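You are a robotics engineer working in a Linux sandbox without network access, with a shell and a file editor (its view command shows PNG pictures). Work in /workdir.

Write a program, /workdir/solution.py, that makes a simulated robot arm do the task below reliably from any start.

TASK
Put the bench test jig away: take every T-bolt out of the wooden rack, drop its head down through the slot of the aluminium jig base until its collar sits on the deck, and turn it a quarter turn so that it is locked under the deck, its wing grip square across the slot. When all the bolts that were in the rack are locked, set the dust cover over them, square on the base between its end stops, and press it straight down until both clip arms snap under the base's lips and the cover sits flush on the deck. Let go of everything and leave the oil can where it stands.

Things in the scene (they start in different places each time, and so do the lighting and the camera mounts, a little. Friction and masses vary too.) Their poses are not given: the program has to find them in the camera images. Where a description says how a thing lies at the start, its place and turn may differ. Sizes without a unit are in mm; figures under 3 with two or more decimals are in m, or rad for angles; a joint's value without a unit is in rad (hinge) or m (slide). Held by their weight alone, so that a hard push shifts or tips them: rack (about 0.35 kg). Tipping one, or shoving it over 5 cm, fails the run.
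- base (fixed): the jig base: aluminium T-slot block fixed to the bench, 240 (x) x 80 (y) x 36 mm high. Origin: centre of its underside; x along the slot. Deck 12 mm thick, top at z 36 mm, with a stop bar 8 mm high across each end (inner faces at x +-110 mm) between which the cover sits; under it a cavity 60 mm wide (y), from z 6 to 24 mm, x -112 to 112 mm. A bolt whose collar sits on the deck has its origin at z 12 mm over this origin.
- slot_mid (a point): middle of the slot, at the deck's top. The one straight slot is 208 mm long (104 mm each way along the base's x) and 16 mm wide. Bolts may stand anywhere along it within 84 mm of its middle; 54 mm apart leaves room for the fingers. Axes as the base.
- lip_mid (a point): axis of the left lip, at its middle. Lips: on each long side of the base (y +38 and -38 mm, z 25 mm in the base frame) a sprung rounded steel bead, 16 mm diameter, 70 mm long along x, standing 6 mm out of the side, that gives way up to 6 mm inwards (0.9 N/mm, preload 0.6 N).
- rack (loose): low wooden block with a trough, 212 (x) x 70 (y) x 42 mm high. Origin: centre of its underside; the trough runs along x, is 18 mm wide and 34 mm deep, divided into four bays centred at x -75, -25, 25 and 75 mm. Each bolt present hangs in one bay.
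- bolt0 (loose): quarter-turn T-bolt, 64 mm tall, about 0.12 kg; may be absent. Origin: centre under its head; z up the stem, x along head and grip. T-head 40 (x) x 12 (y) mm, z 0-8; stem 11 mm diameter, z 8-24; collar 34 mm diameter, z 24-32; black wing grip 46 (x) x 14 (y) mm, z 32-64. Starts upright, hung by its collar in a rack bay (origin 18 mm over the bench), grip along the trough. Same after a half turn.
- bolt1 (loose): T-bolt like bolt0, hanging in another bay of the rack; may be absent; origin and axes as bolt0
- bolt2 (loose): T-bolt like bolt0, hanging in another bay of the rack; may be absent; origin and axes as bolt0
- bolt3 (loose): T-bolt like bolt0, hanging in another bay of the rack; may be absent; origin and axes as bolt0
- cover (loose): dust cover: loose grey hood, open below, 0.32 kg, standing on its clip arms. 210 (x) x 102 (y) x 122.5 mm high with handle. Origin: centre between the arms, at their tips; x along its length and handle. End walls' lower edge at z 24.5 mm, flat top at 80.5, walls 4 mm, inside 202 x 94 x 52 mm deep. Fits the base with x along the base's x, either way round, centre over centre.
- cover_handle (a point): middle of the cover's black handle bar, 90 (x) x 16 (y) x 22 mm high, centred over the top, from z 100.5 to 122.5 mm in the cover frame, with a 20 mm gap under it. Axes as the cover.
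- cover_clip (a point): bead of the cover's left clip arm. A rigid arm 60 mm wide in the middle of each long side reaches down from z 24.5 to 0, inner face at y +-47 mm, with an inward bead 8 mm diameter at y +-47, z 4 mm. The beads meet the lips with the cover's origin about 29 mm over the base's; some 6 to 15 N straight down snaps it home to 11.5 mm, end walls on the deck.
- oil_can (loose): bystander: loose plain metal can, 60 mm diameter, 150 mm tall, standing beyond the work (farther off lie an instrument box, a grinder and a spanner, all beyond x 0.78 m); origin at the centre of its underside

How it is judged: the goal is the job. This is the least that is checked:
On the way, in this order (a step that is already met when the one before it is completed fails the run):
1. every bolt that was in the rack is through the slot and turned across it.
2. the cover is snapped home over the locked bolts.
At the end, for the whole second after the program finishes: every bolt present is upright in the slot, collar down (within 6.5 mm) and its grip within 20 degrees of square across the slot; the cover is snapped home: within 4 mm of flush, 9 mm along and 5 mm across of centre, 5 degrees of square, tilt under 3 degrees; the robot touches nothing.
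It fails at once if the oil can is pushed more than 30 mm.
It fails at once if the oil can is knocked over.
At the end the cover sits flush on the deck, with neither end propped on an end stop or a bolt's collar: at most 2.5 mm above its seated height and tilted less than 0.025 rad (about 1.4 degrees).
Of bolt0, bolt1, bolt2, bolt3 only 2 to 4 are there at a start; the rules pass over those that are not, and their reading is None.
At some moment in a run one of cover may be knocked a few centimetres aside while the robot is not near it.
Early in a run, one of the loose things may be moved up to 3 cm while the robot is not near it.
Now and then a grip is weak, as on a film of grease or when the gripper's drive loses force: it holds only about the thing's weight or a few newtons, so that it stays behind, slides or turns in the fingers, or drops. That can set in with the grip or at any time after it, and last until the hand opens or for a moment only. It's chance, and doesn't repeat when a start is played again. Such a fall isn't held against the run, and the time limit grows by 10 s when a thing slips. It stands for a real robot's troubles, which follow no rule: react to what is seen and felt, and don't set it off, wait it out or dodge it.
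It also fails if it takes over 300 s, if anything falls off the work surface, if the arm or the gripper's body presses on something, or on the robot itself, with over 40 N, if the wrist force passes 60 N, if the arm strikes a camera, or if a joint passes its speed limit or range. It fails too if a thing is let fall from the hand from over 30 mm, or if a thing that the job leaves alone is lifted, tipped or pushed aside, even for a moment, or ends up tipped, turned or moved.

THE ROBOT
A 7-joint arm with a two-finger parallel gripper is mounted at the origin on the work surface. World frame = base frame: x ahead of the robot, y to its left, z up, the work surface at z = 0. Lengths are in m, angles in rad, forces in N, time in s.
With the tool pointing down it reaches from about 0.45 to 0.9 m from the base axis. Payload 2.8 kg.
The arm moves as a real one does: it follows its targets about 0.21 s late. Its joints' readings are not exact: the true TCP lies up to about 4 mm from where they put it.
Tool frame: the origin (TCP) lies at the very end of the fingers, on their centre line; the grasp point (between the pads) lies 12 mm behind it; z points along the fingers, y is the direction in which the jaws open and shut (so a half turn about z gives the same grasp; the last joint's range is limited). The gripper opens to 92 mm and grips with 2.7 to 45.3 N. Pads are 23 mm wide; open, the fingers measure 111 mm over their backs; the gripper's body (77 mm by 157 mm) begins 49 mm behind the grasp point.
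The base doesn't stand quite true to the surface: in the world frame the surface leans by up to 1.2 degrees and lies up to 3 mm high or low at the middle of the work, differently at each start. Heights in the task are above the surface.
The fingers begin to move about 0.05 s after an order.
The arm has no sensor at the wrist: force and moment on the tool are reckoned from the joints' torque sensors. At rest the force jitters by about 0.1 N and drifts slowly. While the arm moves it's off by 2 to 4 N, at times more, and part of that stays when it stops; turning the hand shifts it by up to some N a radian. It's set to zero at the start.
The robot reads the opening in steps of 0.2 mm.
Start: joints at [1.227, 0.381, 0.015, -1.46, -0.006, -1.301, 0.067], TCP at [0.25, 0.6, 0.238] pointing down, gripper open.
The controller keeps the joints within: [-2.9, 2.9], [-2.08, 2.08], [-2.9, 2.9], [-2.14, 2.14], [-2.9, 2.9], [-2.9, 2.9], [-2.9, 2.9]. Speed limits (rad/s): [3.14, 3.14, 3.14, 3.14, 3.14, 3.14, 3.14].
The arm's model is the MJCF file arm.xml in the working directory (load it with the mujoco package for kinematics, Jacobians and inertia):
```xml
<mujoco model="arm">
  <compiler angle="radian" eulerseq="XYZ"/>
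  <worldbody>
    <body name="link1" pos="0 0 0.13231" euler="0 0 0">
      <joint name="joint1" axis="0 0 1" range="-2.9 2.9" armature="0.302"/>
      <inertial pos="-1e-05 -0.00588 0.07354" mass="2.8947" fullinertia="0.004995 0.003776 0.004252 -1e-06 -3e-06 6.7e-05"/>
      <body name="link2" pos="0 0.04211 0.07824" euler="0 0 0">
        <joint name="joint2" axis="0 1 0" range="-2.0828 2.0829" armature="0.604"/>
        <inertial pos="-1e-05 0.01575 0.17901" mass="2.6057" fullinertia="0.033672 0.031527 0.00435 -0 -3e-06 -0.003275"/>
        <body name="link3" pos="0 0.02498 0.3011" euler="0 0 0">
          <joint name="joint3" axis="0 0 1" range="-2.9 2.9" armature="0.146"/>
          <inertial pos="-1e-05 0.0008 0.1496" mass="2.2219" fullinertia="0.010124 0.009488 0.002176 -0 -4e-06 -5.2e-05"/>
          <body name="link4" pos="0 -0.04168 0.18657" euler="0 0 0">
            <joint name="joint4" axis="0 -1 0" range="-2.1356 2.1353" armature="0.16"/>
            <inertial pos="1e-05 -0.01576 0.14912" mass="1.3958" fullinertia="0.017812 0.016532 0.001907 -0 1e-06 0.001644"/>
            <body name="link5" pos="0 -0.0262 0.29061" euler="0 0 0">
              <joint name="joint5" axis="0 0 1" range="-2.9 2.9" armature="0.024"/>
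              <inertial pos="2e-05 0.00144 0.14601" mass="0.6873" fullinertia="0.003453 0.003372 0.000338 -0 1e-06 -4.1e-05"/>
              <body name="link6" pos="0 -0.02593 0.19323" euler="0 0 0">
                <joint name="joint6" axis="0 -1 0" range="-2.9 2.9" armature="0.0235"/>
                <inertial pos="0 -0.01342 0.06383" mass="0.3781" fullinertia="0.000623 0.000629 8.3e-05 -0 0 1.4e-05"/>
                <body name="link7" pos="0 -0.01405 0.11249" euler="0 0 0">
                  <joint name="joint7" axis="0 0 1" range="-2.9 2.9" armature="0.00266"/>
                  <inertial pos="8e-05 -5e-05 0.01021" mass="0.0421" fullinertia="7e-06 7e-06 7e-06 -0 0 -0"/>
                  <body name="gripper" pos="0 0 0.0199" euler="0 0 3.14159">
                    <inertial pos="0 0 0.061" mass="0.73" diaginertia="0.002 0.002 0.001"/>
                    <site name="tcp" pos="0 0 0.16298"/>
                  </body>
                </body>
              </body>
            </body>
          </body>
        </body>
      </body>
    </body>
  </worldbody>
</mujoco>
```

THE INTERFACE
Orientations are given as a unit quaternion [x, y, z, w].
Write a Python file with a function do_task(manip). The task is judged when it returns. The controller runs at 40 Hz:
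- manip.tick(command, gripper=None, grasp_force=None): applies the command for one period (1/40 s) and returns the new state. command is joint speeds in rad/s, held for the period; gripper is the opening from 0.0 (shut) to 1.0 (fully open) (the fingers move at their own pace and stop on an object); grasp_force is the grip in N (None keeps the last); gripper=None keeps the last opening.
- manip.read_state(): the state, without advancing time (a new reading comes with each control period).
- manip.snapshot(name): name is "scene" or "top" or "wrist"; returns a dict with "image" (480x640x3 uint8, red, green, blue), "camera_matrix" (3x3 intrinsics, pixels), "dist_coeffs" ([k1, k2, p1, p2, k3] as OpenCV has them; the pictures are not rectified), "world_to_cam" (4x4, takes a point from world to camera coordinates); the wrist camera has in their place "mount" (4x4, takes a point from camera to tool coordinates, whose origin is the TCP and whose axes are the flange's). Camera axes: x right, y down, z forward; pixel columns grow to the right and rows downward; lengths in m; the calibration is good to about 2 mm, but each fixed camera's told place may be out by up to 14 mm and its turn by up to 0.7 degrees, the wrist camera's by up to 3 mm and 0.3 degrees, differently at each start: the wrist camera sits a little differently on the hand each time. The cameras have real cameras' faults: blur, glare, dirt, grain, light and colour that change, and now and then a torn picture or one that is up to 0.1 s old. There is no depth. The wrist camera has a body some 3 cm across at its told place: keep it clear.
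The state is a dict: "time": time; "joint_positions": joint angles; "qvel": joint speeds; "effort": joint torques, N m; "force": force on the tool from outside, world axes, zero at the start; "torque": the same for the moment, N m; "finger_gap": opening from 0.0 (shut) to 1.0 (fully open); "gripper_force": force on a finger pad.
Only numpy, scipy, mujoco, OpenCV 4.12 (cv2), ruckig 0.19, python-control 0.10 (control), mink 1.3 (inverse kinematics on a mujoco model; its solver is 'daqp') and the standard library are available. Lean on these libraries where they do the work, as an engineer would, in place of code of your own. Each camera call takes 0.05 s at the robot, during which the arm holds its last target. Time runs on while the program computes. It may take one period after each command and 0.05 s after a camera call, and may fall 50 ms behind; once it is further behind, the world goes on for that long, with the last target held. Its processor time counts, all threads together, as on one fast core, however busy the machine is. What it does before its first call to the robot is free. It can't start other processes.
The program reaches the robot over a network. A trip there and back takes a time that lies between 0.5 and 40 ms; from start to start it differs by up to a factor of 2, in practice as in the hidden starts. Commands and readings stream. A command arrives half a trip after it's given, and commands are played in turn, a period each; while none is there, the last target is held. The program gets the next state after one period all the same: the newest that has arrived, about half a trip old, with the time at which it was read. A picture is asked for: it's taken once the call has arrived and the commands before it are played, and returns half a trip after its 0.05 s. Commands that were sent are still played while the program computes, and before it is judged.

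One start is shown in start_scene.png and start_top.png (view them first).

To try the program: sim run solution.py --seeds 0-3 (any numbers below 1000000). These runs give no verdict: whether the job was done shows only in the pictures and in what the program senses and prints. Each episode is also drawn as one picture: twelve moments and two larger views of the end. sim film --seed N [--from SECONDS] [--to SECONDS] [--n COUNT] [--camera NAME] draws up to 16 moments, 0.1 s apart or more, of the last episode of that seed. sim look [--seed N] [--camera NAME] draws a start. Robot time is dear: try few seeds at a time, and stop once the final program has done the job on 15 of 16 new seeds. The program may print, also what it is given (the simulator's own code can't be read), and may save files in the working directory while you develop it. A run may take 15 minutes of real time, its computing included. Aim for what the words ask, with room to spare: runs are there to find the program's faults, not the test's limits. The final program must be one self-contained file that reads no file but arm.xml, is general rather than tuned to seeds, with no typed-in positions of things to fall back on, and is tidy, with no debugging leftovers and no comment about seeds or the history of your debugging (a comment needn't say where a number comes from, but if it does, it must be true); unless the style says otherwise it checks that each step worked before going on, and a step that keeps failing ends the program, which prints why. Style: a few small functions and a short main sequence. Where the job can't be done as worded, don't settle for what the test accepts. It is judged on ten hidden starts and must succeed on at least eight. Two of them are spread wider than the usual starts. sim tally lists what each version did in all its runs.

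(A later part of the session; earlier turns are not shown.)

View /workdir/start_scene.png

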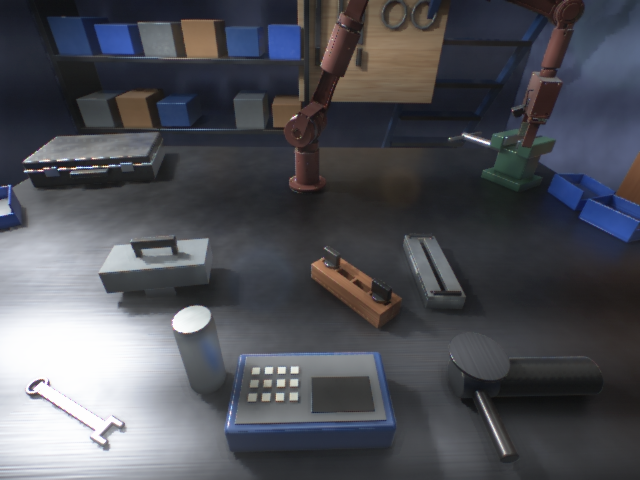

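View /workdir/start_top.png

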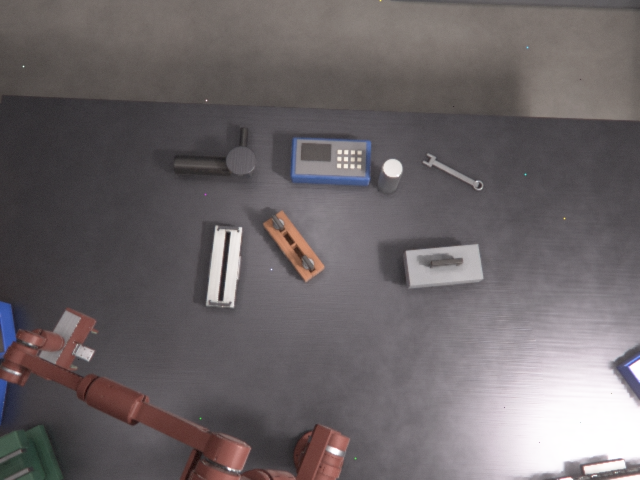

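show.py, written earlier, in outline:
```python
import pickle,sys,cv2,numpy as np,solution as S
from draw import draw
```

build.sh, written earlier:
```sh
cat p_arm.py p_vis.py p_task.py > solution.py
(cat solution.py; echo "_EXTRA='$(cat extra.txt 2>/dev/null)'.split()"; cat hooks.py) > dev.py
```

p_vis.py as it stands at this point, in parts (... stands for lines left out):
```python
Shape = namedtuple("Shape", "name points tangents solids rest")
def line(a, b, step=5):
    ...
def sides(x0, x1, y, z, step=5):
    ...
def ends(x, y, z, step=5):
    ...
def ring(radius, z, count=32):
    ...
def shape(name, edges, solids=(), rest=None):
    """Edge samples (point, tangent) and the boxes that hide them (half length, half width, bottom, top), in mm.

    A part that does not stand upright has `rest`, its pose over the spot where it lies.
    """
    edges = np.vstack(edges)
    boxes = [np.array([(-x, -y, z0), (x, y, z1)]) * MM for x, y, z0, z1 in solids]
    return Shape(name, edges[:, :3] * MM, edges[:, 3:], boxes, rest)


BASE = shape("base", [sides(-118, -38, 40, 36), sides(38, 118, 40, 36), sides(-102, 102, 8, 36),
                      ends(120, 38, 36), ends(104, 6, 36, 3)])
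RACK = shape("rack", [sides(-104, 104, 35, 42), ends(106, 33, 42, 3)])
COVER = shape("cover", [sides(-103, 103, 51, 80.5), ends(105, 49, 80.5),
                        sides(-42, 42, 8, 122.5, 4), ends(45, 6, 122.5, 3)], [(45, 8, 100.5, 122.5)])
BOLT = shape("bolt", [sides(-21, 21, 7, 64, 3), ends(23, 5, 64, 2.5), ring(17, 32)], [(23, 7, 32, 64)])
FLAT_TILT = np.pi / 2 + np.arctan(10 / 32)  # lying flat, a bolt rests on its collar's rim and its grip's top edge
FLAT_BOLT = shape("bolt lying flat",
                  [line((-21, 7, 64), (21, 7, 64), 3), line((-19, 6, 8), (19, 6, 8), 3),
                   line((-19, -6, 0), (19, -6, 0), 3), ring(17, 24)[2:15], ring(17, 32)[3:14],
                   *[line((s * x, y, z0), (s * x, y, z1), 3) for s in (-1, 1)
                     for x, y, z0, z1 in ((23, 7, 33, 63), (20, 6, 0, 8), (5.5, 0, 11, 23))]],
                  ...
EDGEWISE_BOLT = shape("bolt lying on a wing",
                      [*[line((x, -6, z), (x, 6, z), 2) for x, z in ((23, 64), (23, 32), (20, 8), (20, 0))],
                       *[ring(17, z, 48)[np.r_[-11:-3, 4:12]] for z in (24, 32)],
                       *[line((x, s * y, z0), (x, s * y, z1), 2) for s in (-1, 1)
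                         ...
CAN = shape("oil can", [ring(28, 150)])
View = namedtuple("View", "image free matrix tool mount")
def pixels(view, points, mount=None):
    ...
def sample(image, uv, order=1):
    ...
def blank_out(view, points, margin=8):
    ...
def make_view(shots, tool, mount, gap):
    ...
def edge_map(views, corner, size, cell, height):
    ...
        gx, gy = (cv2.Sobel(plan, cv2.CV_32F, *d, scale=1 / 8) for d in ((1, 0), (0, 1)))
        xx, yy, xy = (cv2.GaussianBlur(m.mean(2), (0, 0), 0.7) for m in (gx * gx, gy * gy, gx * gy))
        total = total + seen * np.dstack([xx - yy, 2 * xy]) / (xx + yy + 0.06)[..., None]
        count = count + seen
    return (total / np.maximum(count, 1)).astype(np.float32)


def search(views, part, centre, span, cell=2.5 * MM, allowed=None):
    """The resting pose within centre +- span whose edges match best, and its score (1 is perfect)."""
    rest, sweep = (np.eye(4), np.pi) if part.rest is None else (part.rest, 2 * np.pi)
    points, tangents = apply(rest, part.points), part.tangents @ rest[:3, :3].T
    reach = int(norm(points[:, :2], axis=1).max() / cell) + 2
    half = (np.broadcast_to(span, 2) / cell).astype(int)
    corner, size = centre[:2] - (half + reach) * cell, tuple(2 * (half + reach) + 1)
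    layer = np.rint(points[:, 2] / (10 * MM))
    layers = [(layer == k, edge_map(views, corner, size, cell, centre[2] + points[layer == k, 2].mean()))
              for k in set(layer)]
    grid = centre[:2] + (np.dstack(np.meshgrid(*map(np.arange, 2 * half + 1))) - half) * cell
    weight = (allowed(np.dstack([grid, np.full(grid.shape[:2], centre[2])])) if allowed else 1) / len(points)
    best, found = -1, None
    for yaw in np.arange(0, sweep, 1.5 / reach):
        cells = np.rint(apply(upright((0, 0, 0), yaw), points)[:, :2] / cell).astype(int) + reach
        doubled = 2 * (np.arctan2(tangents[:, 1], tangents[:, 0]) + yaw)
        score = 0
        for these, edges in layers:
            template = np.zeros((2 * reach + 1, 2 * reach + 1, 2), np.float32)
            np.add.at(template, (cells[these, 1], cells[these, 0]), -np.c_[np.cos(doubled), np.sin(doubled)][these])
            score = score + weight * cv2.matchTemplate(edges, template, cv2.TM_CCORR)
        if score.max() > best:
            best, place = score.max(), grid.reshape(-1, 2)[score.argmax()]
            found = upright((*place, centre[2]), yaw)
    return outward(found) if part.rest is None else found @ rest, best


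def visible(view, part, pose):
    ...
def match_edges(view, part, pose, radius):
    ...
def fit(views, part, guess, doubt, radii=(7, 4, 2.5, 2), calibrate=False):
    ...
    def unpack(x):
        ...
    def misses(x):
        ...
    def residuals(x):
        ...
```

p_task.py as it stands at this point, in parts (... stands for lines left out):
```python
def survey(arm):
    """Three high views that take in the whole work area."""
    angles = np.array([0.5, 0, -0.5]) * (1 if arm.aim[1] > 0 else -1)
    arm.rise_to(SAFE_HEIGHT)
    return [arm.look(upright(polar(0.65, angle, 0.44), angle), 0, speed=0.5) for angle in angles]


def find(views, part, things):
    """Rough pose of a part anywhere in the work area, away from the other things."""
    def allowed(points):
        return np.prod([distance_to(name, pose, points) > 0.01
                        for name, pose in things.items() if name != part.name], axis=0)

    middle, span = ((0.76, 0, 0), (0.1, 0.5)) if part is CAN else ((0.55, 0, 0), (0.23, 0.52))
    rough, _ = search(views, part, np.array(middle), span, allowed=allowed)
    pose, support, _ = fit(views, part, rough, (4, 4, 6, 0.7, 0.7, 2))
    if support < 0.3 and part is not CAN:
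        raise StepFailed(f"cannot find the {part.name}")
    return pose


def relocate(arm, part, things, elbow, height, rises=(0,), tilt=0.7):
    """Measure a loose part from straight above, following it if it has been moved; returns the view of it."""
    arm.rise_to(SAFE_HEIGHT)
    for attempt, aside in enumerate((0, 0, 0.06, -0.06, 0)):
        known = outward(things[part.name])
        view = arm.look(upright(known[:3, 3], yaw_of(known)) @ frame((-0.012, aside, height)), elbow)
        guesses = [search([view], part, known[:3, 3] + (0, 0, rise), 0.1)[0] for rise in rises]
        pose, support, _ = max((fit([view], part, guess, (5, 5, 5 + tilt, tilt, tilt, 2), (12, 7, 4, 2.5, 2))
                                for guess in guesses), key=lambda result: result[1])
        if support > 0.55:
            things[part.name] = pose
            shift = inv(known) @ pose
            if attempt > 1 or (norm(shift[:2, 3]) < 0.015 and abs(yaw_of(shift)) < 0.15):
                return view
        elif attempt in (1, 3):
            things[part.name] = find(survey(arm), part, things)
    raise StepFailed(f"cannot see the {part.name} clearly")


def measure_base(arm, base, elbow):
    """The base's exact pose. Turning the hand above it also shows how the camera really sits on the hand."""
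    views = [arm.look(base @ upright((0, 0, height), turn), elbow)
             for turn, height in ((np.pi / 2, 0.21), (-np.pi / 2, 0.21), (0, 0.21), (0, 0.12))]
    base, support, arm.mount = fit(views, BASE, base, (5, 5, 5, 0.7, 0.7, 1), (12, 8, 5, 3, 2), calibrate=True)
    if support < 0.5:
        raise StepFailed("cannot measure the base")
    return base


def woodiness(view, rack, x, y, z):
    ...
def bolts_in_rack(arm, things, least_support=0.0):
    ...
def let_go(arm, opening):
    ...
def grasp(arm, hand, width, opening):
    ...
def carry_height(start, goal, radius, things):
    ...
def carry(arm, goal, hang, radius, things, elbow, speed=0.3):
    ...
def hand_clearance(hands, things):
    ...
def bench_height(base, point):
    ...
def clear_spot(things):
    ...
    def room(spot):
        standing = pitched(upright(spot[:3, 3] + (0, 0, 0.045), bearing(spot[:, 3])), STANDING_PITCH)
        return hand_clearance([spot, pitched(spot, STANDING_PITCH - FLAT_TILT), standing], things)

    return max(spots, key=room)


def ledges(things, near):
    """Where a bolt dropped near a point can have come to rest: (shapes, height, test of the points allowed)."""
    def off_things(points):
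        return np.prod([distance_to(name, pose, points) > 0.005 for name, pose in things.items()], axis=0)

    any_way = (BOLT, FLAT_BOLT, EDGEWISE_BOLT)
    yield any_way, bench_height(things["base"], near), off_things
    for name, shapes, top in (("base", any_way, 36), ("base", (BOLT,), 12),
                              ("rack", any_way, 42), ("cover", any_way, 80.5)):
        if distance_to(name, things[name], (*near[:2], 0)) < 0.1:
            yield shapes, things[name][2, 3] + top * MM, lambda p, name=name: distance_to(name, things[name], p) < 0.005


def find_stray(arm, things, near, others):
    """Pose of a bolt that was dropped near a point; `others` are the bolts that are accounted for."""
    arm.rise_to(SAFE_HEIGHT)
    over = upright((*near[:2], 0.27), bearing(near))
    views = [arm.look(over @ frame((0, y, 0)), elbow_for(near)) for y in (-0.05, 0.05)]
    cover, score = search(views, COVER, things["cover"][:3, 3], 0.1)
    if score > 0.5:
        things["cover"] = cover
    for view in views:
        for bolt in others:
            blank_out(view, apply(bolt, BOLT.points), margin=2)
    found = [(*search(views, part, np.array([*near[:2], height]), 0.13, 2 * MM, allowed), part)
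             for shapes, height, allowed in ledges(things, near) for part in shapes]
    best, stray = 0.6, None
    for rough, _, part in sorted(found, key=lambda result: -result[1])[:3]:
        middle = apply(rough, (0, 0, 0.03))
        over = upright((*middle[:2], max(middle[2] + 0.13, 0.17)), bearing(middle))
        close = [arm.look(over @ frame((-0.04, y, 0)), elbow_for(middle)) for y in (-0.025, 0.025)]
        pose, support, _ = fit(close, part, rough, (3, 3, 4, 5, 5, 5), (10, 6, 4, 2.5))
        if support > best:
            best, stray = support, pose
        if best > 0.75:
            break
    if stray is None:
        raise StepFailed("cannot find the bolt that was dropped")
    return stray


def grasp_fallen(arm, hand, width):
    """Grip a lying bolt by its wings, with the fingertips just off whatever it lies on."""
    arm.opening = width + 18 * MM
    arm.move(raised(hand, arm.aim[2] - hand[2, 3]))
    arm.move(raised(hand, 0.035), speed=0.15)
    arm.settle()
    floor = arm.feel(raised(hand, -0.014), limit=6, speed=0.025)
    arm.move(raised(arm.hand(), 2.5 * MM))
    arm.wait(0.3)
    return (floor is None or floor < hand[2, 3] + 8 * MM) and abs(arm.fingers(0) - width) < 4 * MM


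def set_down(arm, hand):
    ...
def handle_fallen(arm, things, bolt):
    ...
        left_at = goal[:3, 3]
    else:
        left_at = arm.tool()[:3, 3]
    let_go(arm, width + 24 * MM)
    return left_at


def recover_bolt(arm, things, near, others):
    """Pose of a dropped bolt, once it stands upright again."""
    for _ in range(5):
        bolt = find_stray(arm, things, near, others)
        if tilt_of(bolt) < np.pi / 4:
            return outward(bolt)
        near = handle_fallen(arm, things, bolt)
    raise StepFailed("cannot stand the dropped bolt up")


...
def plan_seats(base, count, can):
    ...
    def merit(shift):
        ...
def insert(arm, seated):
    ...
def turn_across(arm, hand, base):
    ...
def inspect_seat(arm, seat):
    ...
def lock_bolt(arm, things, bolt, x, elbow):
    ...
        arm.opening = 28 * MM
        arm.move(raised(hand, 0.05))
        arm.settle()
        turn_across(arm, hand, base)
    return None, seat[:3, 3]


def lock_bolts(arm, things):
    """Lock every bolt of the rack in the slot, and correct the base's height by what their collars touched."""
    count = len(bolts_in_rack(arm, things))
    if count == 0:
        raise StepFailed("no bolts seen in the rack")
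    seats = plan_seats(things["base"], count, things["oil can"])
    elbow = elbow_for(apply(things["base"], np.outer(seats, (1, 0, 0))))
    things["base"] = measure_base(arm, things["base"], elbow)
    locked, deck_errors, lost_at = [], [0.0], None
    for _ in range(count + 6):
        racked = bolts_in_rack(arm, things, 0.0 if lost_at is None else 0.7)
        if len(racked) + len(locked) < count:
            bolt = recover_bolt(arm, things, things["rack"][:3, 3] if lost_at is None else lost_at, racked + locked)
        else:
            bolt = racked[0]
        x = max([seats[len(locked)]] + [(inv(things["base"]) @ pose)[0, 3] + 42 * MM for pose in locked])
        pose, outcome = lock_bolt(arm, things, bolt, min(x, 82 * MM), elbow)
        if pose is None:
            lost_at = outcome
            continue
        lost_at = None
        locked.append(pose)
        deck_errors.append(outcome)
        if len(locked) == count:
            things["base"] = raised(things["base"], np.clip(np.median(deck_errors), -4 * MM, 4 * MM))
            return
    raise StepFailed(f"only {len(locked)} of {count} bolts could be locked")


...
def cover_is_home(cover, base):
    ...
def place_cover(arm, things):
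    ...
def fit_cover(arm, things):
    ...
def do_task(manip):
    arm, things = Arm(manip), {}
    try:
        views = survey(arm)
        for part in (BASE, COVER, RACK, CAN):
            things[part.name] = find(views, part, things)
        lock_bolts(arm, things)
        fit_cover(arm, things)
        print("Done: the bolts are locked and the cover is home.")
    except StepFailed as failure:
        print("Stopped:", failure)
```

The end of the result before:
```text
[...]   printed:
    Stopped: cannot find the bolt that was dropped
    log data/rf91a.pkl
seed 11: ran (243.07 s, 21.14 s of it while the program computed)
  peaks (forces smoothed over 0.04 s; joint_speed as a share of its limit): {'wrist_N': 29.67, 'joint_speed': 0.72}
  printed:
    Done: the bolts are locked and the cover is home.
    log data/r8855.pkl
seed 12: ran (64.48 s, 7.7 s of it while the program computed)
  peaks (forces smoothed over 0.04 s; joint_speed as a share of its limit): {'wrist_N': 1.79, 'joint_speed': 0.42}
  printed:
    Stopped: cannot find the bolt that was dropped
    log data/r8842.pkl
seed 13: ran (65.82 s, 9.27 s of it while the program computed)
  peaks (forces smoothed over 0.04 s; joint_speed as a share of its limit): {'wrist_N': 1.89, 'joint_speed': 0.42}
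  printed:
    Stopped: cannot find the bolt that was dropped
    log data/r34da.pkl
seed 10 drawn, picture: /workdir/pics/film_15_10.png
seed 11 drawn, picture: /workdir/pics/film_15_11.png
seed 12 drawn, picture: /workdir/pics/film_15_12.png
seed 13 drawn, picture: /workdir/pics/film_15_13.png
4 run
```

```bash
cd /workdir; for n in f91a 8842 34da; do python show.py $n ev | sed -n '/TEST DROP/,$p' | grep -v wood | cut -c1-150; done; python show.py 8855 ev | sed -n '/TEST DROP/,$p' | grep -v wood| cut -c1-150; python - <<'E'
from show import *
ims=[]
parts={p.name:p for p in vars(S).values() if isinstance(p,S.Shape)}
for n in ('f91a','8842','34da'):
    L=load(n); ims.append(np.hstack([draw(S,L['V'][i],[(parts[n],p) for I,n,p,s in L['fits'] if i in I]) for i in np.array([-8,-7,-5])+len(L['V'])]))
cv2.imwrite('m.png',np.vstack(ims))
E
```

View /workdir/m.png

```text
  39.4 TEST DROP
  39.9 carry  -> False
  41.5 lock_bolt  -> [None [0.5467 0.1851 0.1793]]
  44.7 search  -> [(522.6 -320.2 -2.6 | 0.0 0.0 yaw 14.9) 0.9436]
  44.7    fit rack [9] (522.4 -320.5 -2.5 | 0.2 0.0 yaw 15.5) sup 1.00 d (-0.2 -0.2 0.0 | 0.2 -0.0 yaw 0.6) 
  44.7    fit bolt [9] (594.3 -300.5 14.2 | 0.3 -0.4 yaw 15.2) sup 0.96 d (-0.4 0.0 -1.0 | -0.0 -0.4 yaw -0.3) 
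  49.9 search  -> [(567.1 21.3 -2.3 | 0.0 0.0 yaw 36.6) 0.7202]
  49.9 search  -> [(604.7 119.1 0.9 | 0.0 0.0 yaw 39.7) 0.2978]
  49.9 search  -> [(467.1 339.9 26.9 | -15.3 -52.5 yaw -16.2) 0.2165]
  49.9 search  -> [(602.7 308.1 23.9 | -57.3 1.9 yaw -1.9) 0.2096]
  49.9 search  -> [(578.7 55.1 78.2 | 0.0 0.0 yaw 33.1) 0.3887]
  49.9 search  -> [(585.2 27.8 104.2 | -22.8 49.7 yaw -155.4) 0.2831]
  49.9 search  -> [(663.9 128.9 101.2 | -45.0 -35.4 yaw 38.2) 0.2074]
  57.5    fit bolt [12, 13] (572.1 62.5 87.3 | 8.2 -10.2 yaw 37.6) sup 0.24 d (-1.5 9.8 9.1 | 1.3 -13.1 yaw 4.6) 
  60.9    fit bolt [14, 15] (608.3 109.4 22.0 | -8.1 6.9 yaw 37.5) sup 0.28 d (-3.4 -9.8 21.1 | -1.9 10.5 yaw -2.1) 
  64.8    fit bolt lying flat [16, 17] (594.4 26.6 110.2 | -30.2 39.1 yaw -141.9) sup 0.16 d (-7.8 4.2 -6.5 | 11.2 -13.3 yaw -4.7) 
  38.2 TEST DROP
  38.7 carry  -> False
  40.3 lock_bolt  -> [None [0.52   0.2733 0.1817]]
  43.4 search  -> [(588.8 -200.2 4.7 | 0.0 0.0 yaw 5.6) 0.9126]
  43.4    fit rack [9] (588.7 -200.3 4.5 | -0.6 -0.0 yaw 6.0) sup 1.00 d (-0.1 -0.1 -0.2 | -0.6 0.0 yaw 0.4) 
  43.4    fit bolt [9] (564.9 -202.7 21.3 | -0.6 0.1 yaw 6.7) sup 0.91 d (1.2 0.2 -1.0 | 0.0 0.1 yaw 0.6) 
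  43.4    fit bolt [9] (615.0 -197.3 21.9 | -0.5 -0.0 yaw 7.6) sup 0.97 d (1.7 0.2 -0.9 | 0.1 0.0 yaw 1.6) 
  43.4    fit bolt [9] (664.3 -191.9 22.6 | -0.7 0.0 yaw 6.0) sup 1.00 d (1.3 0.4 -0.7 | -0.1 0.1 yaw -0.1) 
  49.4 search  -> [(586.8 103.7 0.3 | 0.0 0.0 yaw 20.1) 0.7590]
  49.4 search  -> [(392.0 311.3 -0.9 | 0.0 0.0 yaw 66.1) 0.2952]
  49.4 search  -> [(423.3 297.0 25.1 | -53.5 11.5 yaw -102.2) 0.2728]
  49.4 search  -> [(414.9 356.9 22.1 | -8.8 -56.6 yaw 81.2) 0.2237]
  49.4 search  -> [(568.0 373.3 33.7 | 0.0 0.0 yaw -8.1) 0.3592]
  49.4 search  -> [(557.6 358.5 59.7 | 15.3 52.5 yaw 163.7) 0.3321]
  49.4 search  -> [(621.3 383.0 56.7 | -56.2 11.4 yaw -11.5) 0.2532]
  49.4 search  -> [(572.0 387.3 9.7 | 0.0 0.0 yaw -14.7) 0.3259]
  56.6    fit bolt [12, 13] (571.7 376.6 29.7 | -3.2 -1.6 yaw -12.8) sup 0.42 d (3.2 3.7 -4.0 | -3.0 -2.1 yaw -4.7) 
  60.0    fit bolt lying flat [14, 15] (559.5 360.5 41.5 | 12.8 55.5 yaw 166.6) sup 0.37 d (-1.3 -16.7 7.8 | 3.3 11.0 yaw 2.3) 
  63.1    fit bolt [16, 17] (576.1 393.5 -1.9 | -7.5 -7.2 yaw -17.5) sup 0.33 d (2.4 7.0 -11.6 | -5.4 -8.9 yaw -2.8) 
  38.1 TEST DROP
  38.6 carry  -> False
  40.2 lock_bolt  -> [None [0.5909 0.116  0.1783]]
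  43.7 search  -> [(472.7 -320.7 -0.7 | 0.0 0.0 yaw -24.9) 0.9484]
  43.7    fit rack [9] (473.1 -319.6 -0.7 | 0.4 -0.1 yaw -25.1) sup 1.00 d (-0.2 1.1 0.1 | 0.4 0.0 yaw -0.1) 
  43.7    fit bolt [9] (497.1 -330.8 16.2 | 0.5 -0.1 yaw -24.3) sup 0.98 d (1.4 0.1 -0.9 | 0.1 0.0 yaw 0.8) 
  48.7 search  -> [(586.9 -69.3 -2.9 | 0.0 0.0 yaw 40.2) 0.6161]
  48.7 search  -> [(596.9 14.0 0.3 | 0.0 0.0 yaw 39.7) 0.2624]
  48.7 search  -> [(665.7 -15.3 26.3 | 38.6 38.7 yaw 135.1) 0.2042]
  48.7 search  -> [(604.7 61.1 23.3 | 39.6 -41.4 yaw 133.7) 0.2408]
  48.7 search  -> [(664.9 198.0 36.6 | 0.0 0.0 yaw -8.1) 0.3803]
  48.7 search  -> [(662.4 181.2 62.6 | 15.3 52.5 yaw 163.7) 0.3352]
  48.7 search  -> [(505.8 273.6 59.6 | -8.8 -56.6 yaw 81.2) 0.2777]
  48.7 search  -> [(668.9 198.0 12.6 | 0.0 0.0 yaw 6.6) 0.3478]
  48.7 search  -> [(632.9 -8.0 77.6 | 0.0 0.0 yaw 52.9) 0.2844]
  48.7 search  -> [(596.9 50.0 103.6 | 32.8 -43.8 yaw 36.8) 0.3080]
  48.7 search  -> [(704.4 9.7 100.6 | -38.5 -42.4 yaw 47.7) 0.2160]
  57.2    fit bolt [12, 13] (665.5 200.2 44.8 | 4.5 0.4 yaw -9.5) sup 0.39 d (0.3 2.3 8.2 | 4.4 1.1 yaw -1.4) 
  60.8    fit bolt [14, 15] (672.1 200.1 5.1 | -0.3 -4.1 yaw 4.3) sup 0.37 d (3.5 1.7 -7.5 | -0.8 -4.0 yaw -2.3) 
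  64.4    fit bolt lying flat [16, 17] (668.3 182.2 48.5 | 10.5 56.2 yaw 169.9) sup 0.34 d (-5.3 -12.7 6.7 | 5.7 20.4 yaw 5.7) 
  37.1 TEST DROP
  37.6 carry  -> False
  39.5 lock_bolt  -> [None [ 0.4313 -0.0787  0.1343]]
  42.4 search  -> [(516.7 182.7 -6.2 | 0.0 0.0 yaw -39.9) 0.9398]
  42.4    fit rack [9] (516.6 183.2 -6.1 | -0.4 0.1 yaw -39.2) sup 1.00 d (-0.5 0.4 0.1 | -0.4 -0.1 yaw 0.7) 
  42.4    fit bolt [9] (535.0 168.3 11.4 | -0.5 0.4 yaw -38.6) sup 1.00 d (-1.2 0.1 -0.6 | -0.2 0.1 yaw 0.6) 
  42.4    fit bolt [9] (575.1 135.8 11.6 | -0.4 0.3 yaw -39.9) sup 1.00 d (0.4 0.2 -0.8 | -0.2 0.1 yaw -0.7) 
  48.2 search  -> [(591.5 -258.4 -2.8 | 0.0 0.0 yaw -99.5) 0.1711]
  48.2 search  -> [(529.3 -82.7 -5.3 | 0.0 0.0 yaw -14.7) 0.2941]
  48.2 search  -> [(551.7 -37.9 20.7 | -15.3 -52.5 yaw -16.2) 0.2635]
  48.2 search  -> [(462.0 10.4 17.7 | -55.0 16.0 yaw -16.2) 0.3974]
  48.2 search  -> [(385.3 -76.7 30.8 | 0.0 0.0 yaw -14.7) 0.3179]
  48.2 search  -> [(517.6 -99.3 56.8 | -11.5 -53.5 yaw -12.1) 0.3207]
  48.2 search  -> [(562.0 -139.6 53.8 | -55.0 16.0 yaw -16.2) 0.2745]
  48.2 search  -> [(513.3 -110.7 6.8 | 0.0 0.0 yaw -21.3) 0.3523]
  56.0    fit bolt lying on a wing [12, 13] (459.8 11.1 12.4 | -53.6 20.2 yaw -88.0) sup 0.89 d (-5.3 0.0 2.4 | 0.9 4.4 yaw -2.2) 
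  56.0 find_stray  -> (459.8 11.1 12.4 | -53.6 20.2 yaw -88.0)
  56.0 clear_spot  -> (273.7 -477.1 -5.8 | 0.0 0.0 yaw 29.8)
  61.4 feel [ (413.9 28.3 -0.8 | 0.0 0.0 yaw -20.6)] -> None
  62.3 grasp_fallen  -> True
  66.1 carry  -> True
  70.3 feel [ (273.7 -477.1 2.2 | 0.0 0.0 yaw 29.8)] -> 0.0039
  73.2 handle_fallen  -> [ 0.2737 -0.4771  0.0172]
  78.1 search  -> [(571.5 -265.9 -2.8 | 0.0 0.0 yaw -101.4) 0.0786]
  78.1 search  -> [(277.7 -485.1 -5.8 | 0.0 0.0 yaw -133.7) 0.2863]
  78.1 search  -> [(320.4 -452.6 20.2 | -52.4 -15.5 yaw -73.5) 0.2421]
  78.1 search  -> [(317.7 -453.7 17.2 | -50.3 -27.5 yaw 28.6) 0.4191]
  83.7    fit bolt lying on a wing [16, 17] (315.9 -452.4 15.6 | -49.6 -28.7 yaw 27.0) sup 0.91 d (-1.6 2.1 1.0 | 2.2 -1.4 yaw -0.1) 
  83.7 find_stray  -> (315.9 -452.4 15.6 | -49.6 -28.7 yaw 27.0)
  83.7 clear_spot  -> (273.7 -477.1 -5.8 | 0.0 0.0 yaw 29.8)
  90.0 feel [ (273.5 -476.9 3.5 | -24.8 -14.3 yaw 30.0)] -> None
  90.8 grasp_fallen  -> True
  93.9 carry  -> True
  98.4 feel [ (273.7 -477.1 28.2 | 24.7 -43.0 yaw -60.2)] -> 0.0473
 101.2 handle_fallen  -> [ 0.2737 -0.4771  0.0432]
 106.0 search  -> [(571.5 -268.4 -2.8 | 0.0 0.0 yaw -101.4) 0.0784]
 106.0 search  -> [(283.7 -491.1 -5.8 | 0.0 0.0 yaw -61.0) 0.4360]
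 106.0 search  -> [(292.0 -488.7 20.2 | -47.9 -26.3 yaw -61.2) 0.1991]
 106.0 search  -> [(307.7 -541.8 17.2 | -25.1 51.5 yaw -64.0) 0.1683]
 111.7    fit bolt [20, 21] (282.1 -491.3 -8.3 | -0.6 0.7 yaw -60.5) sup 0.94 d (-0.6 -1.5 -2.5 | -0.9 -0.2 yaw 0.5) 
 111.7 find_stray  -> (282.1 -491.3 -8.3 | -0.6 0.7 yaw -60.5)
 115.5 feel [ (281.7 -490.8 29.7 | -0.6 0.2 yaw -60.5)] -> None
 115.8 grasp  -> True
 119.2 carry  -> True
 123.6 feel [ (417.4 -104.4 34.7 | -0.6 0.2 yaw -19.0)] -> 0.0403
 123.6 insert  -> -0.0044
 124.9 feel [ (417.4 -104.4 46.2 | -0.6 0.2 yaw -19.0)] -> None
 131.7 search  -> [(417.8 -103.5 6.7 | 0.0 0.0 yaw 72.2) 0.5657]
 131.7    fit bolt [22] (418.1 -103.6 0.7 | -0.3 0.2 yaw 71.4) sup 0.98 d (0.0 -0.3 -5.9 | 0.1 0.4 yaw -0.8) 
 131.7 inspect_seat  -> (418.1 -103.6 0.7 | -0.3 0.2 yaw 71.4)
 131.7 lock_bolt  -> [(418.1 -103.6 0.7 | -0.3 0.2 yaw 71.4) -0.0044]
 135.9 search  -> [(516.6 183.2 -6.1 | 0.0 0.0 yaw -39.9) 0.9371]
 135.9    fit rack [23] (516.7 182.6 -6.2 | -0.3 0.2 yaw -39.2) sup 1.00 d (0.5 -0.4 -0.1 | -0.3 -0.0 yaw 0.6) 
 135.9    fit bolt [23] (535.0 167.7 11.4 | -0.4 0.4 yaw -38.5) sup 1.00 d (-1.3 0.1 -0.5 | -0.3 0.0 yaw 0.7) 
 135.9    fit bolt [23] (575.0 135.2 11.4 | -0.3 0.3 yaw -39.8) sup 1.00 d (0.2 0.1 -0.9 | -0.1 0.1 yaw -0.6) 
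 140.2 feel [ (534.8 168.0 49.4 | -0.6 0.2 yaw -38.5)] -> None
 140.5 grasp  -> True
 143.3 carry  -> True
 147.5 feel [ (461.9 -119.7 35.2 | -0.6 0.2 yaw -19.0)] -> 0.0446
 147.5 insert  -> -0.0005
 148.7 feel [ (461.9 -119.7 46.7 | -0.6 0.2 yaw -19.0)] -> None
 155.4 search  -> [(463.3 -119.8 7.2 | 0.0 0.0 yaw 72.2) 0.5855]
 155.4    fit bolt [24] (462.6 -119.9 1.8 | -0.3 0.5 yaw 70.9) sup 1.00 d (-0.2 0.6 -5.3 | 0.3 0.5 yaw -1.3) 
 155.4 inspect_seat  -> (462.6 -119.9 1.8 | -0.3 0.5 yaw 70.9)
 155.4 lock_bolt  -> [(462.6 -119.9 1.8 | -0.3 0.5 yaw 70.9) -0.0005]
 159.6 search  -> [(516.7 182.6 -6.2 | 0.0 0.0 yaw -39.9) 0.9424]
 159.6    fit rack [25] (516.3 183.0 -6.0 | -0.3 0.2 yaw -39.2) sup 1.00 d (-0.6 0.0 0.2 | -0.4 -0.0 yaw 0.6) 
 159.6    fit bolt [25] (574.6 135.6 11.5 | -0.3 0.3 yaw -40.1) sup 0.98 d (0.3 0.1 -1.0 | -0.1 0.1 yaw -0.9) 
 163.8 feel [ (574.4 135.8 49.5 | -0.6 0.2 yaw -40.1)] -> None
 164.2 grasp  -> True
 166.8 carry  -> False
 168.5 lock_bolt  -> [None [0.5745 0.1358 0.0521]]
 170.7 search  -> [(516.3 183.0 -6.0 | 0.0 0.0 yaw -39.9) 0.9427]
 170.7    fit rack [26] (516.2 182.9 -6.2 | -0.3 0.2 yaw -39.3) sup 1.00 d (-0.1 -0.2 -0.2 | -0.4 -0.0 yaw 0.6) 
 170.7    fit bolt [26] (574.6 135.3 11.4 | -0.3 0.3 yaw -40.7) sup 0.97 d (0.5 0.1 -0.9 | -0.0 0.1 yaw -1.4) 
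 175.0 feel [ (574.4 135.5 49.4 | -0.6 0.2 yaw -40.7)] -> None
 175.3 grasp  -> True
 178.0 carry  -> True
 182.3 feel [ (506.3 -135.0 35.6 | -0.6 0.2 yaw -19.0)] -> 0.0446
 182.3 insert  -> -0.0011
 183.5 feel [ (506.3 -135.0 47.1 | -0.6 0.2 yaw -19.0)] -> None
 190.3 search  -> [(506.7 -135.1 7.6 | 0.0 0.0 yaw 72.2) 0.5563]
 190.3    fit bolt [27] (506.8 -134.8 2.4 | -0.5 0.3 yaw 71.0) sup 0.99 d (0.3 -0.0 -5.3 | 0.2 0.5 yaw -1.2) 
 190.3 inspect_seat  -> (506.8 -134.8 2.4 | -0.5 0.3 yaw 71.0)
 190.3 lock_bolt  -> [(506.8 -134.8 2.4 | -0.5 0.3 yaw 71.0) -0.0011]
 193.7 search  -> [(614.0 -245.9 -2.8 | 0.0 0.0 yaw -106.9) 0.9268]
 193.7    fit cover [28] (614.8 -244.2 -3.1 | -0.0 -0.3 yaw -106.8) sup 1.00 d (-1.9 0.3 -0.4 | 0.3 0.0 yaw 0.0) 
 196.4 search  -> [(614.8 -244.2 -3.1 | 0.0 0.0 yaw -106.9) 0.9308]
 196.4    fit cover [29] (615.0 -244.4 -3.2 | -0.3 -0.0 yaw -106.8) sup 1.00 d (0.2 0.2 -0.1 | 0.1 -0.3 yaw 0.1) 
 200.9 feel [ (614.4 -244.5 96.8 | -0.6 0.2 yaw -106.8)] -> None
 201.3 grasp  -> True
 203.9 TEST DROP
 204.4 carry  -> False
 207.1 search  -> [(413.4 -123.9 2.1 | 0.0 0.0 yaw -19.1) 0.3665]
 207.1 search  -> [(418.4 -123.9 29.1 | 0.0 0.0 yaw -19.1) 0.3845]
 207.1 search  -> [(430.9 -131.4 54.1 | 0.0 0.0 yaw -19.1) 0.3533]
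 207.1    fit cover [30] (412.7 -119.1 21.2 | 1.9 -3.8 yaw -18.4) sup 0.37 d (-2.2 4.3 19.1 | 3.1 -3.0 yaw 0.7) 
 207.1    fit cover [30] (413.5 -125.2 33.2 | 2.2 -0.7 yaw -18.5) sup 0.38 d (-4.1 -2.8 4.1 | 2.3 0.0 yaw 0.6) 
 207.1    fit cover [30] (439.8 -134.9 42.8 | -9.4 3.0 yaw -20.1) sup 0.33 d (9.6 -0.4 -11.4 | -9.9 -0.3 yaw -1.0) 
 209.3 search  -> [(413.4 -123.9 2.1 | 0.0 0.0 yaw -19.1) 0.3672]
 209.3 search  -> [(418.4 -123.9 29.1 | 0.0 0.0 yaw -19.1) 0.3864]
 209.3 search  -> [(430.9 -131.4 54.1 | 0.0 0.0 yaw -19.1) 0.3547]
 209.3    fit cover [31] (412.6 -119.3 21.4 | 2.0 -3.8 yaw -18.4) sup 0.37 d (-2.2 4.1 19.2 | 3.1 -2.9 yaw 0.7) 
 209.3    fit cover [31] (413.1 -124.8 32.7 | 2.3 -0.9 yaw -18.5) sup 0.37 d (-4.6 -2.6 3.6 | 2.5 -0.1 yaw 0.6) 
 209.3    fit cover [31] (439.9 -134.9 42.7 | -9.5 3.0 yaw -20.1) sup 0.33 d (9.7 -0.3 -11.4 | -9.9 -0.3 yaw -1.0) 
 218.9 search  -> [(572.5 -220.0 0.0 | 0.0 0.0 yaw -53.8) 0.5024]
 218.9    fit cover [32, 33, 34] (574.3 -214.8 2.0 | -0.7 -0.9 yaw -56.0) sup 0.40 d (-3.2 4.5 2.0 | 0.4 -1.1 yaw -2.2) 
 223.6 search  -> [(574.3 -219.8 10.0 | 0.0 0.0 yaw -50.2) 0.6587]
 223.6 search  -> [(586.8 -229.8 37.0 | 0.0 0.0 yaw -50.2) 0.5112]
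 223.6 search  -> [(604.3 -234.8 62.0 | 0.0 0.0 yaw -44.7) 0.3617]
 223.6    fit cover [35] (560.6 -205.0 10.6 | 12.6 -15.6 yaw -52.9) sup 0.99 d (-20.1 -1.0 0.6 | 20.1 -0.3 yaw -2.7) 
 223.6    fit cover [35] (560.7 -205.0 10.6 | 12.6 -15.6 yaw -52.9) sup 0.99 d (-35.7 -4.2 -26.3 | 20.1 -0.3 yaw -2.7) 
 223.6    fit cover [35] (560.8 -205.2 10.5 | 12.4 -15.4 yaw -52.8) sup 0.99 d (-51.7 -9.5 -51.5 | 19.7 -2.2 yaw -8.1) 
 223.6 cover_is_home  -> False
 229.2 feel [ (582.7 -232.3 104.3 | 12.6 -15.6 yaw -52.9)] -> None
 229.6 grasp  -> True
 231.9 carry  -> True
 236.5 feel [ (431.2 -109.2 81.5 | -0.6 0.2 yaw -19.0)] -> 0.1044
 240.2 search  -> [(432.6 -110.1 2.0 | 0.0 0.0 yaw -19.1) 0.9049]
 240.2 search  -> [(440.1 -112.6 29.0 | 0.0 0.0 yaw -19.1) 0.7212]
 240.2 search  -> [(450.1 -125.1 54.0 | 0.0 0.0 yaw -19.1) 0.3919]
 240.2    fit cover [36] (433.9 -110.7 6.2 | -0.4 0.5 yaw -18.9) sup 0.97 d (1.5 -0.1 4.2 | -0.5 0.4 yaw 0.2) 
 240.2    fit cover [36] (433.9 -110.7 6.3 | -0.4 0.5 yaw -18.9) sup 0.97 d (-6.4 -0.2 -22.7 | -0.6 0.4 yaw 0.2) 
 240.2    fit cover [36] (458.8 -128.1 77.6 | 7.2 -4.4 yaw -17.6) sup 0.39 d (9.2 0.0 23.5 | 8.2 -1.9 yaw 1.5) 
 240.2 cover_is_home  -> True
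```

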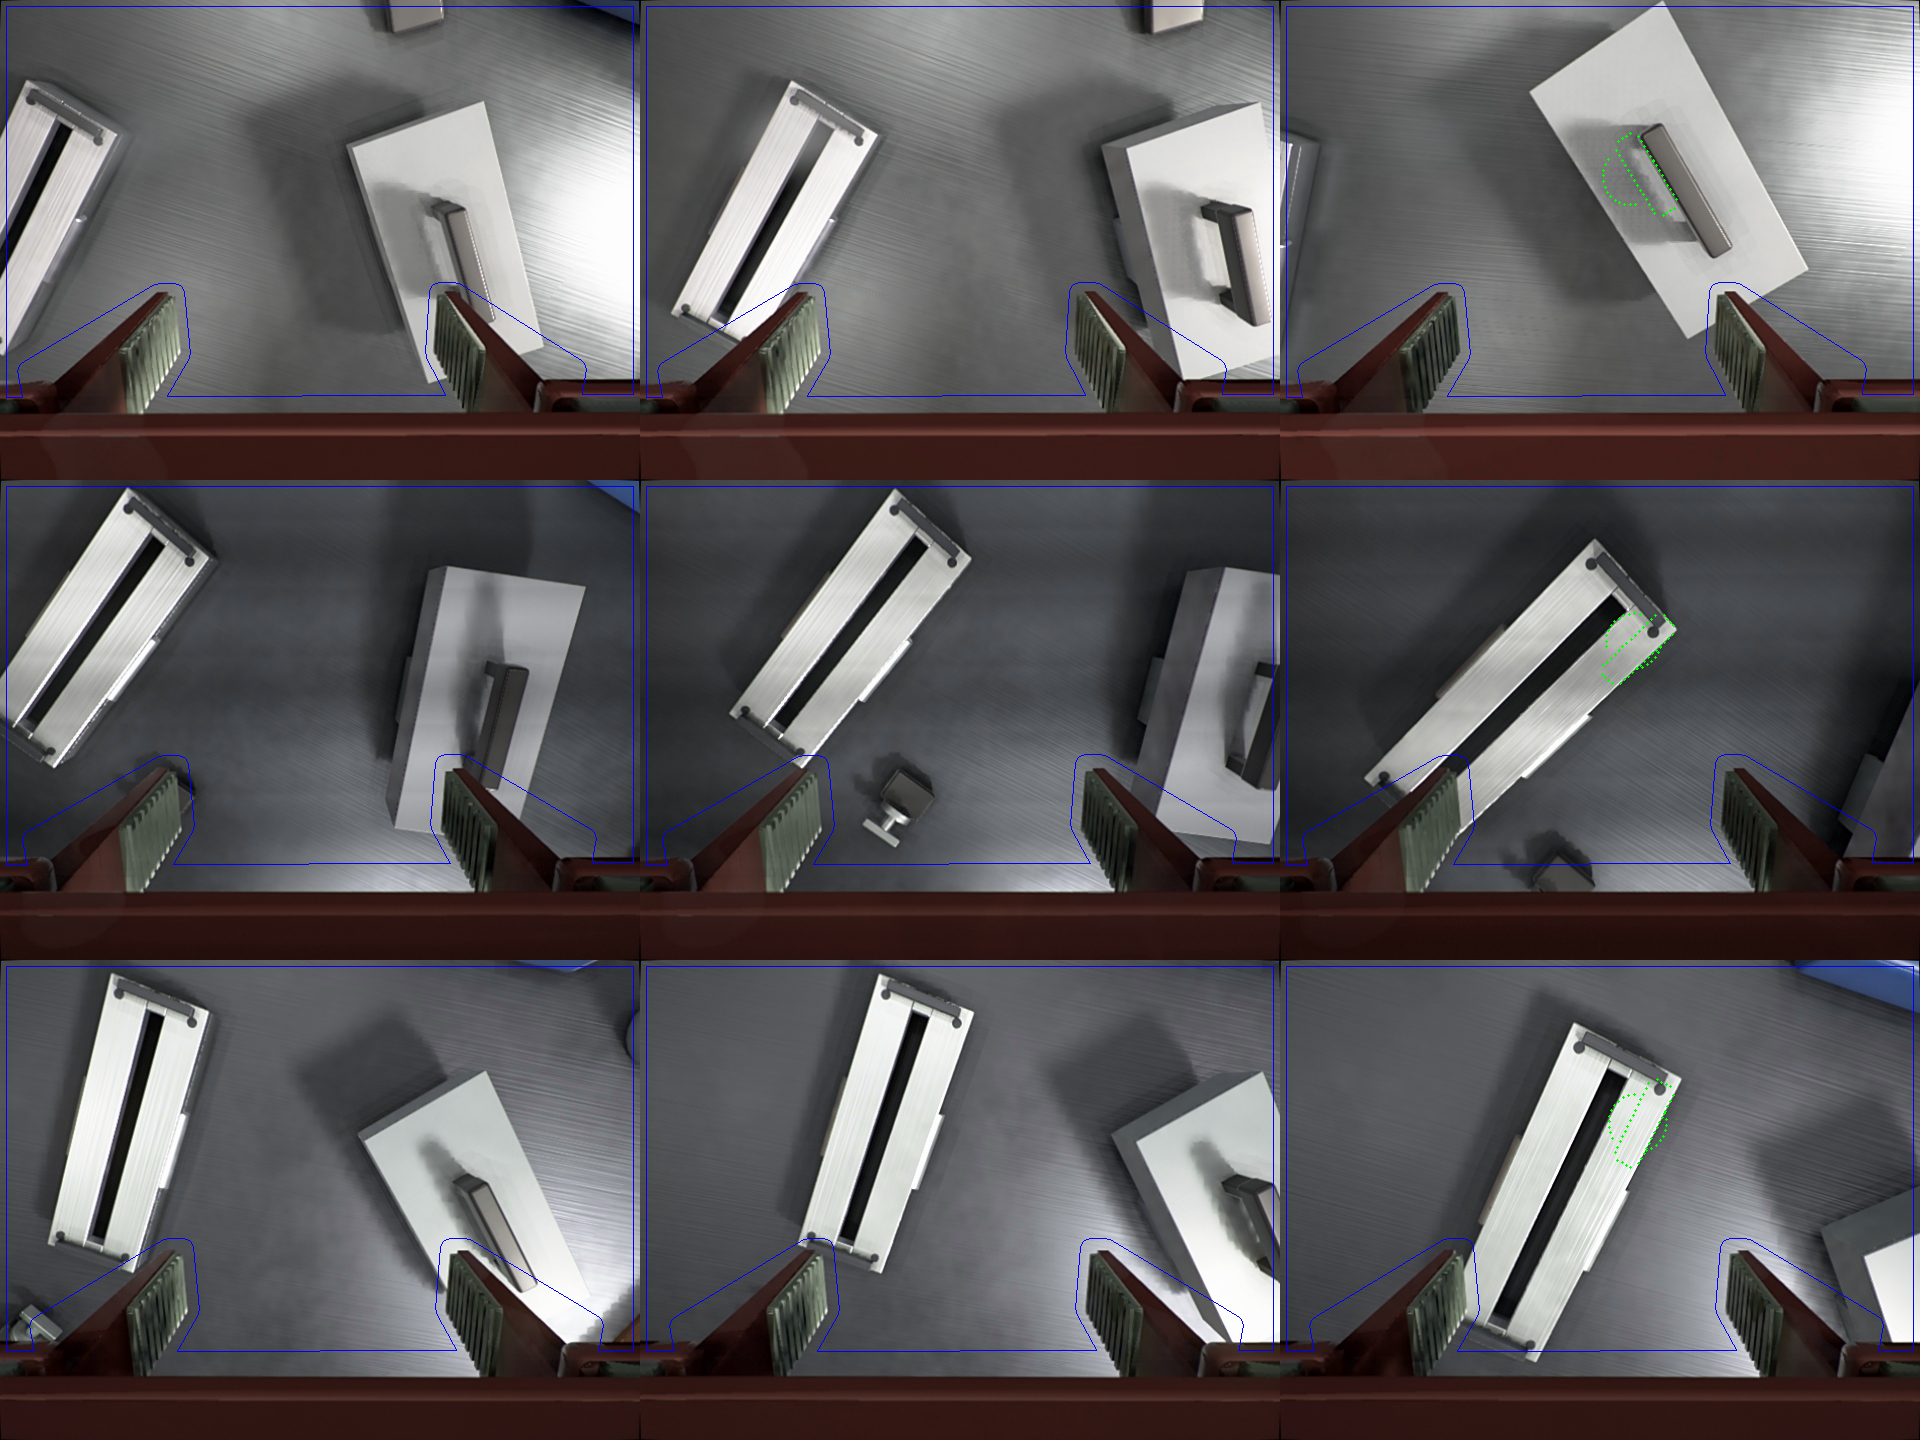

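```bash
cd /workdir; python - <<'E'
s=open('p_vis.py').read()
s=s.replace('''BOLT = shape("bolt", [sides(-21, 21, 7, 64, 3), ends(23, 5, 64, 2.5), ring(17, 32)], [(23, 7, 32, 64)])''','''BOLT = shape("bolt", [sides(-21, 21, 6.8, 64, 3), ends(22.5, 5, 64, 2.5), ring(16.6, 32)],  # inside its bevels
             [(22.5, 6.8, 32, 64)])''')
s=s.replace('''def search(views, part, centre, span, cell=2.5 * MM, allowed=None):
    """The resting pose within centre +- span whose edges match best, and its score (1 is perfect)."""''','''def new_edges(views, before, *plane):
    """The edge map without the edges that earlier views show as well."""
    edges = edge_map(views, *plane)
    if before:
        old = cv2.dilate(norm(edge_map(before, *plane), axis=2), np.ones((2, 2)))
        edges *= np.clip(1.3 - 1.5 * old, 0, 1)[..., None]
    return edges


def search(views, part, centre, span, cell=2.5 * MM, allowed=None, before=()):
    """The resting pose within centre +- span whose edges match best, and its score (1 is perfect)."""''')
s=s.replace("edge_map(views, corner, size, cell, centre[2] + points","new_edges(views, before, corner, size, cell, centre[2] + points")
open('p_vis.py','w').write(s)
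s=open('p_task.py').read()
a=s.index("def ledges");b=s.index("def grasp_fallen")
s=s[:a]+'''def stray_guesses(views, things, centre, span, cell, before=()):
    """Likely (pose, score, shape) of a dropped bolt, best first: on the bench, on top of a thing or in the slot."""
    def on_bench(points):
        return np.prod([distance_to(name, pose, points) > 0.005 for name, pose in things.items()], axis=0)

    any_way = (BOLT, FLAT_BOLT, EDGEWISE_BOLT)
    middle = np.array([*centre[:2], bench_height(things["base"], centre)])
    found = [(*search(views, part, middle, span, cell, on_bench, before), part) for part in any_way]
    for name, shapes, top in (("base", any_way, 36), ("base", (BOLT,), 12), ("rack", any_way, 42), ("cover", any_way, 80.5)):
        def on_top(points):
            return distance_to(name, things[name], points) < 0.005

        if distance_to(name, things[name], middle) < np.max(span):
            ledge, extent = (things[name][:3, 3], 0.12) if np.max(span) > 0.12 else (middle, span)
            ledge = np.array([*ledge[:2], things[name][2, 3] + top * MM])
            found += [(*search(views, part, ledge, extent, cell, on_top, before), part) for part in shapes]
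    return sorted(found, key=lambda guess: -guess[1])


def stray_near(arm, things, point, others):
    """Pose of a stray bolt within a few centimetres of a point, or None; `others` are the bolts accounted for."""
    arm.rise_to(SAFE_HEIGHT)
    over = upright((*point[:2], SAFE_HEIGHT), bearing(point))
    views = [arm.look(over @ frame((-0.03, y, 0)), elbow_for(point)) for y in (-0.025, 0.025)]
    hide_bolts(views, others)
    fits = [fit(views, part, rough, (3, 3, 4, 5, 5, 5), (10, 6, 4, 2.5))
            for rough, score, part in stray_guesses(views, things, point, 0.06, 1.5 * MM)[:4] if score > 0.25]
    pose, support, _ = max(fits, key=lambda result: result[1], default=(None, 0, None))
    return pose if support > 0.65 else None


def find_stray(arm, things, near, others, before):
    """Pose of a bolt that was dropped or left near a point; if it has rolled off, the whole bench is searched."""
    bolt = stray_near(arm, things, near, others)
    if bolt is not None:
        return bolt
    views = survey(arm)
    things["cover"] = find(views, COVER, things)
    hide_bolts(views, others)
    visited = []
    for rough, _, _ in stray_guesses(views, things, np.array([0.55, 0, 0]), (0.3, 0.62), 2.5 * MM, before):
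        point = apply(rough, (0, 0, 0.032))
        if len(visited) < 4 and all(norm((point - other)[:2]) > 0.03 for other in visited):
            visited.append(point)
            bolt = stray_near(arm, things, point, others)
            if bolt is not None:
                return bolt
    raise StepFailed("cannot find the bolt that was dropped")


'''+s[b:]
s=s.replace('''def stray_guesses''','''def hide_bolts(views, bolts):
    for view in views:
        for bolt in bolts:
            blank_out(view, apply(bolt, BOLT.points), margin=2)


def stray_guesses''')
s=s.replace("def recover_bolt(arm, things, near, others):","def recover_bolt(arm, things, near, others, before):").replace("find_stray(arm, things, near, others)\n","find_stray(arm, things, near, others, before)\n")
s=s.replace("def lock_bolts(arm, things):","def lock_bolts(arm, things, first_views):").replace("lock_bolts(arm, things)\n","lock_bolts(arm, things, views)\n")
s=s.replace('''            bolt = recover_bolt(arm, things, things["rack"][:3, 3] if lost_at is None else lost_at, racked + locked)
''','''            near = things["rack"][:3, 3] if lost_at is None else lost_at
            bolt = recover_bolt(arm, things, near, racked + locked, first_views)
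''')
a=s.index("    arm.rise_to(SAFE_HEIGHT)\n    for attempt, aside");b=s.index("def measure_base")
s=s[:a]+'''    arm.rise_to(SAFE_HEIGHT)
    aside = 0
    for attempt in range(5):
        known = outward(things[part.name])
        view = arm.look(upright(known[:3, 3], yaw_of(known)) @ frame((-0.012, aside, height)), elbow)
        guesses = [search([view], part, known[:3, 3] + (0, 0, rise), 0.1)[0] for rise in rises]
        pose, support, _ = max((fit([view], part, guess, (5, 5, 5 + tilt, tilt, tilt, 2), (12, 7, 4, 2.5, 2))
                                for guess in guesses), key=lambda result: result[1])
        if support > 0.55:
            things[part.name] = pose
            shift = inv(known) @ pose
            if attempt > 1 or (norm(shift[:2, 3]) < 0.015 and abs(yaw_of(shift)) < 0.15):
                return view
        else:
            aside = 0.04 if aside <= 0 else -0.04  # out of the glare
            if support < 0.45:
                things[part.name] = find(survey(arm), part, things)
    raise StepFailed(f"cannot see the {part.name} clearly")


'''+s[b:]
open('p_task.py','w').write(s)
E
echo stray_near > extra.txt; sh build.sh; (cat dev.py; echo "_DROP=dict(bolt=[(.5,.3)],cover=[(.7,0)])"; cat dropper.py) > exp.py; sim run exp.py --seeds 12-15
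```

```text
seed 12: ran (291.27 s, 36.23 s of it while the program computed)
  peaks (forces smoothed over 0.04 s; joint_speed as a share of its limit): {'wrist_N': 22.36, 'joint_speed': 0.74}
  printed:
    Stopped: cannot see the cover clearly
    log data/r2cd4.pkl
seed 13: ran (209.57 s, 21.72 s of it while the program computed)
  peaks (forces smoothed over 0.04 s; joint_speed as a share of its limit): {'wrist_N': 18.77, 'joint_speed': 0.71}
  printed:
    Stopped: the cover does not seat on the base
    log data/rc297.pkl
seed 14: ran (275.39 s, 35.96 s of it while the program computed)
  peaks (forces smoothed over 0.04 s; joint_speed as a share of its limit): {'wrist_N': 20.27, 'joint_speed': 0.71}
  printed:
    Stopped: cannot see the cover clearly
    log data/r4077.pkl
seed 15: stopped at 96.37 s: joint 7 passed its speed limit (96.37 s, 22.06 s of it while the program computed)
  peaks (forces smoothed over 0.04 s; joint_speed as a share of its limit): {'wrist_N': 24.08, 'joint_speed': 4.32}
  printed:
    log data/rbda7.pkl
seed 12 drawn, picture: /workdir/pics/film_19_12.png
seed 13 drawn, picture: /workdir/pics/film_19_13.png
seed 14 drawn, picture: /workdir/pics/film_19_14.png
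seed 15 drawn, picture: /workdir/pics/film_19_15.png
4 run
```

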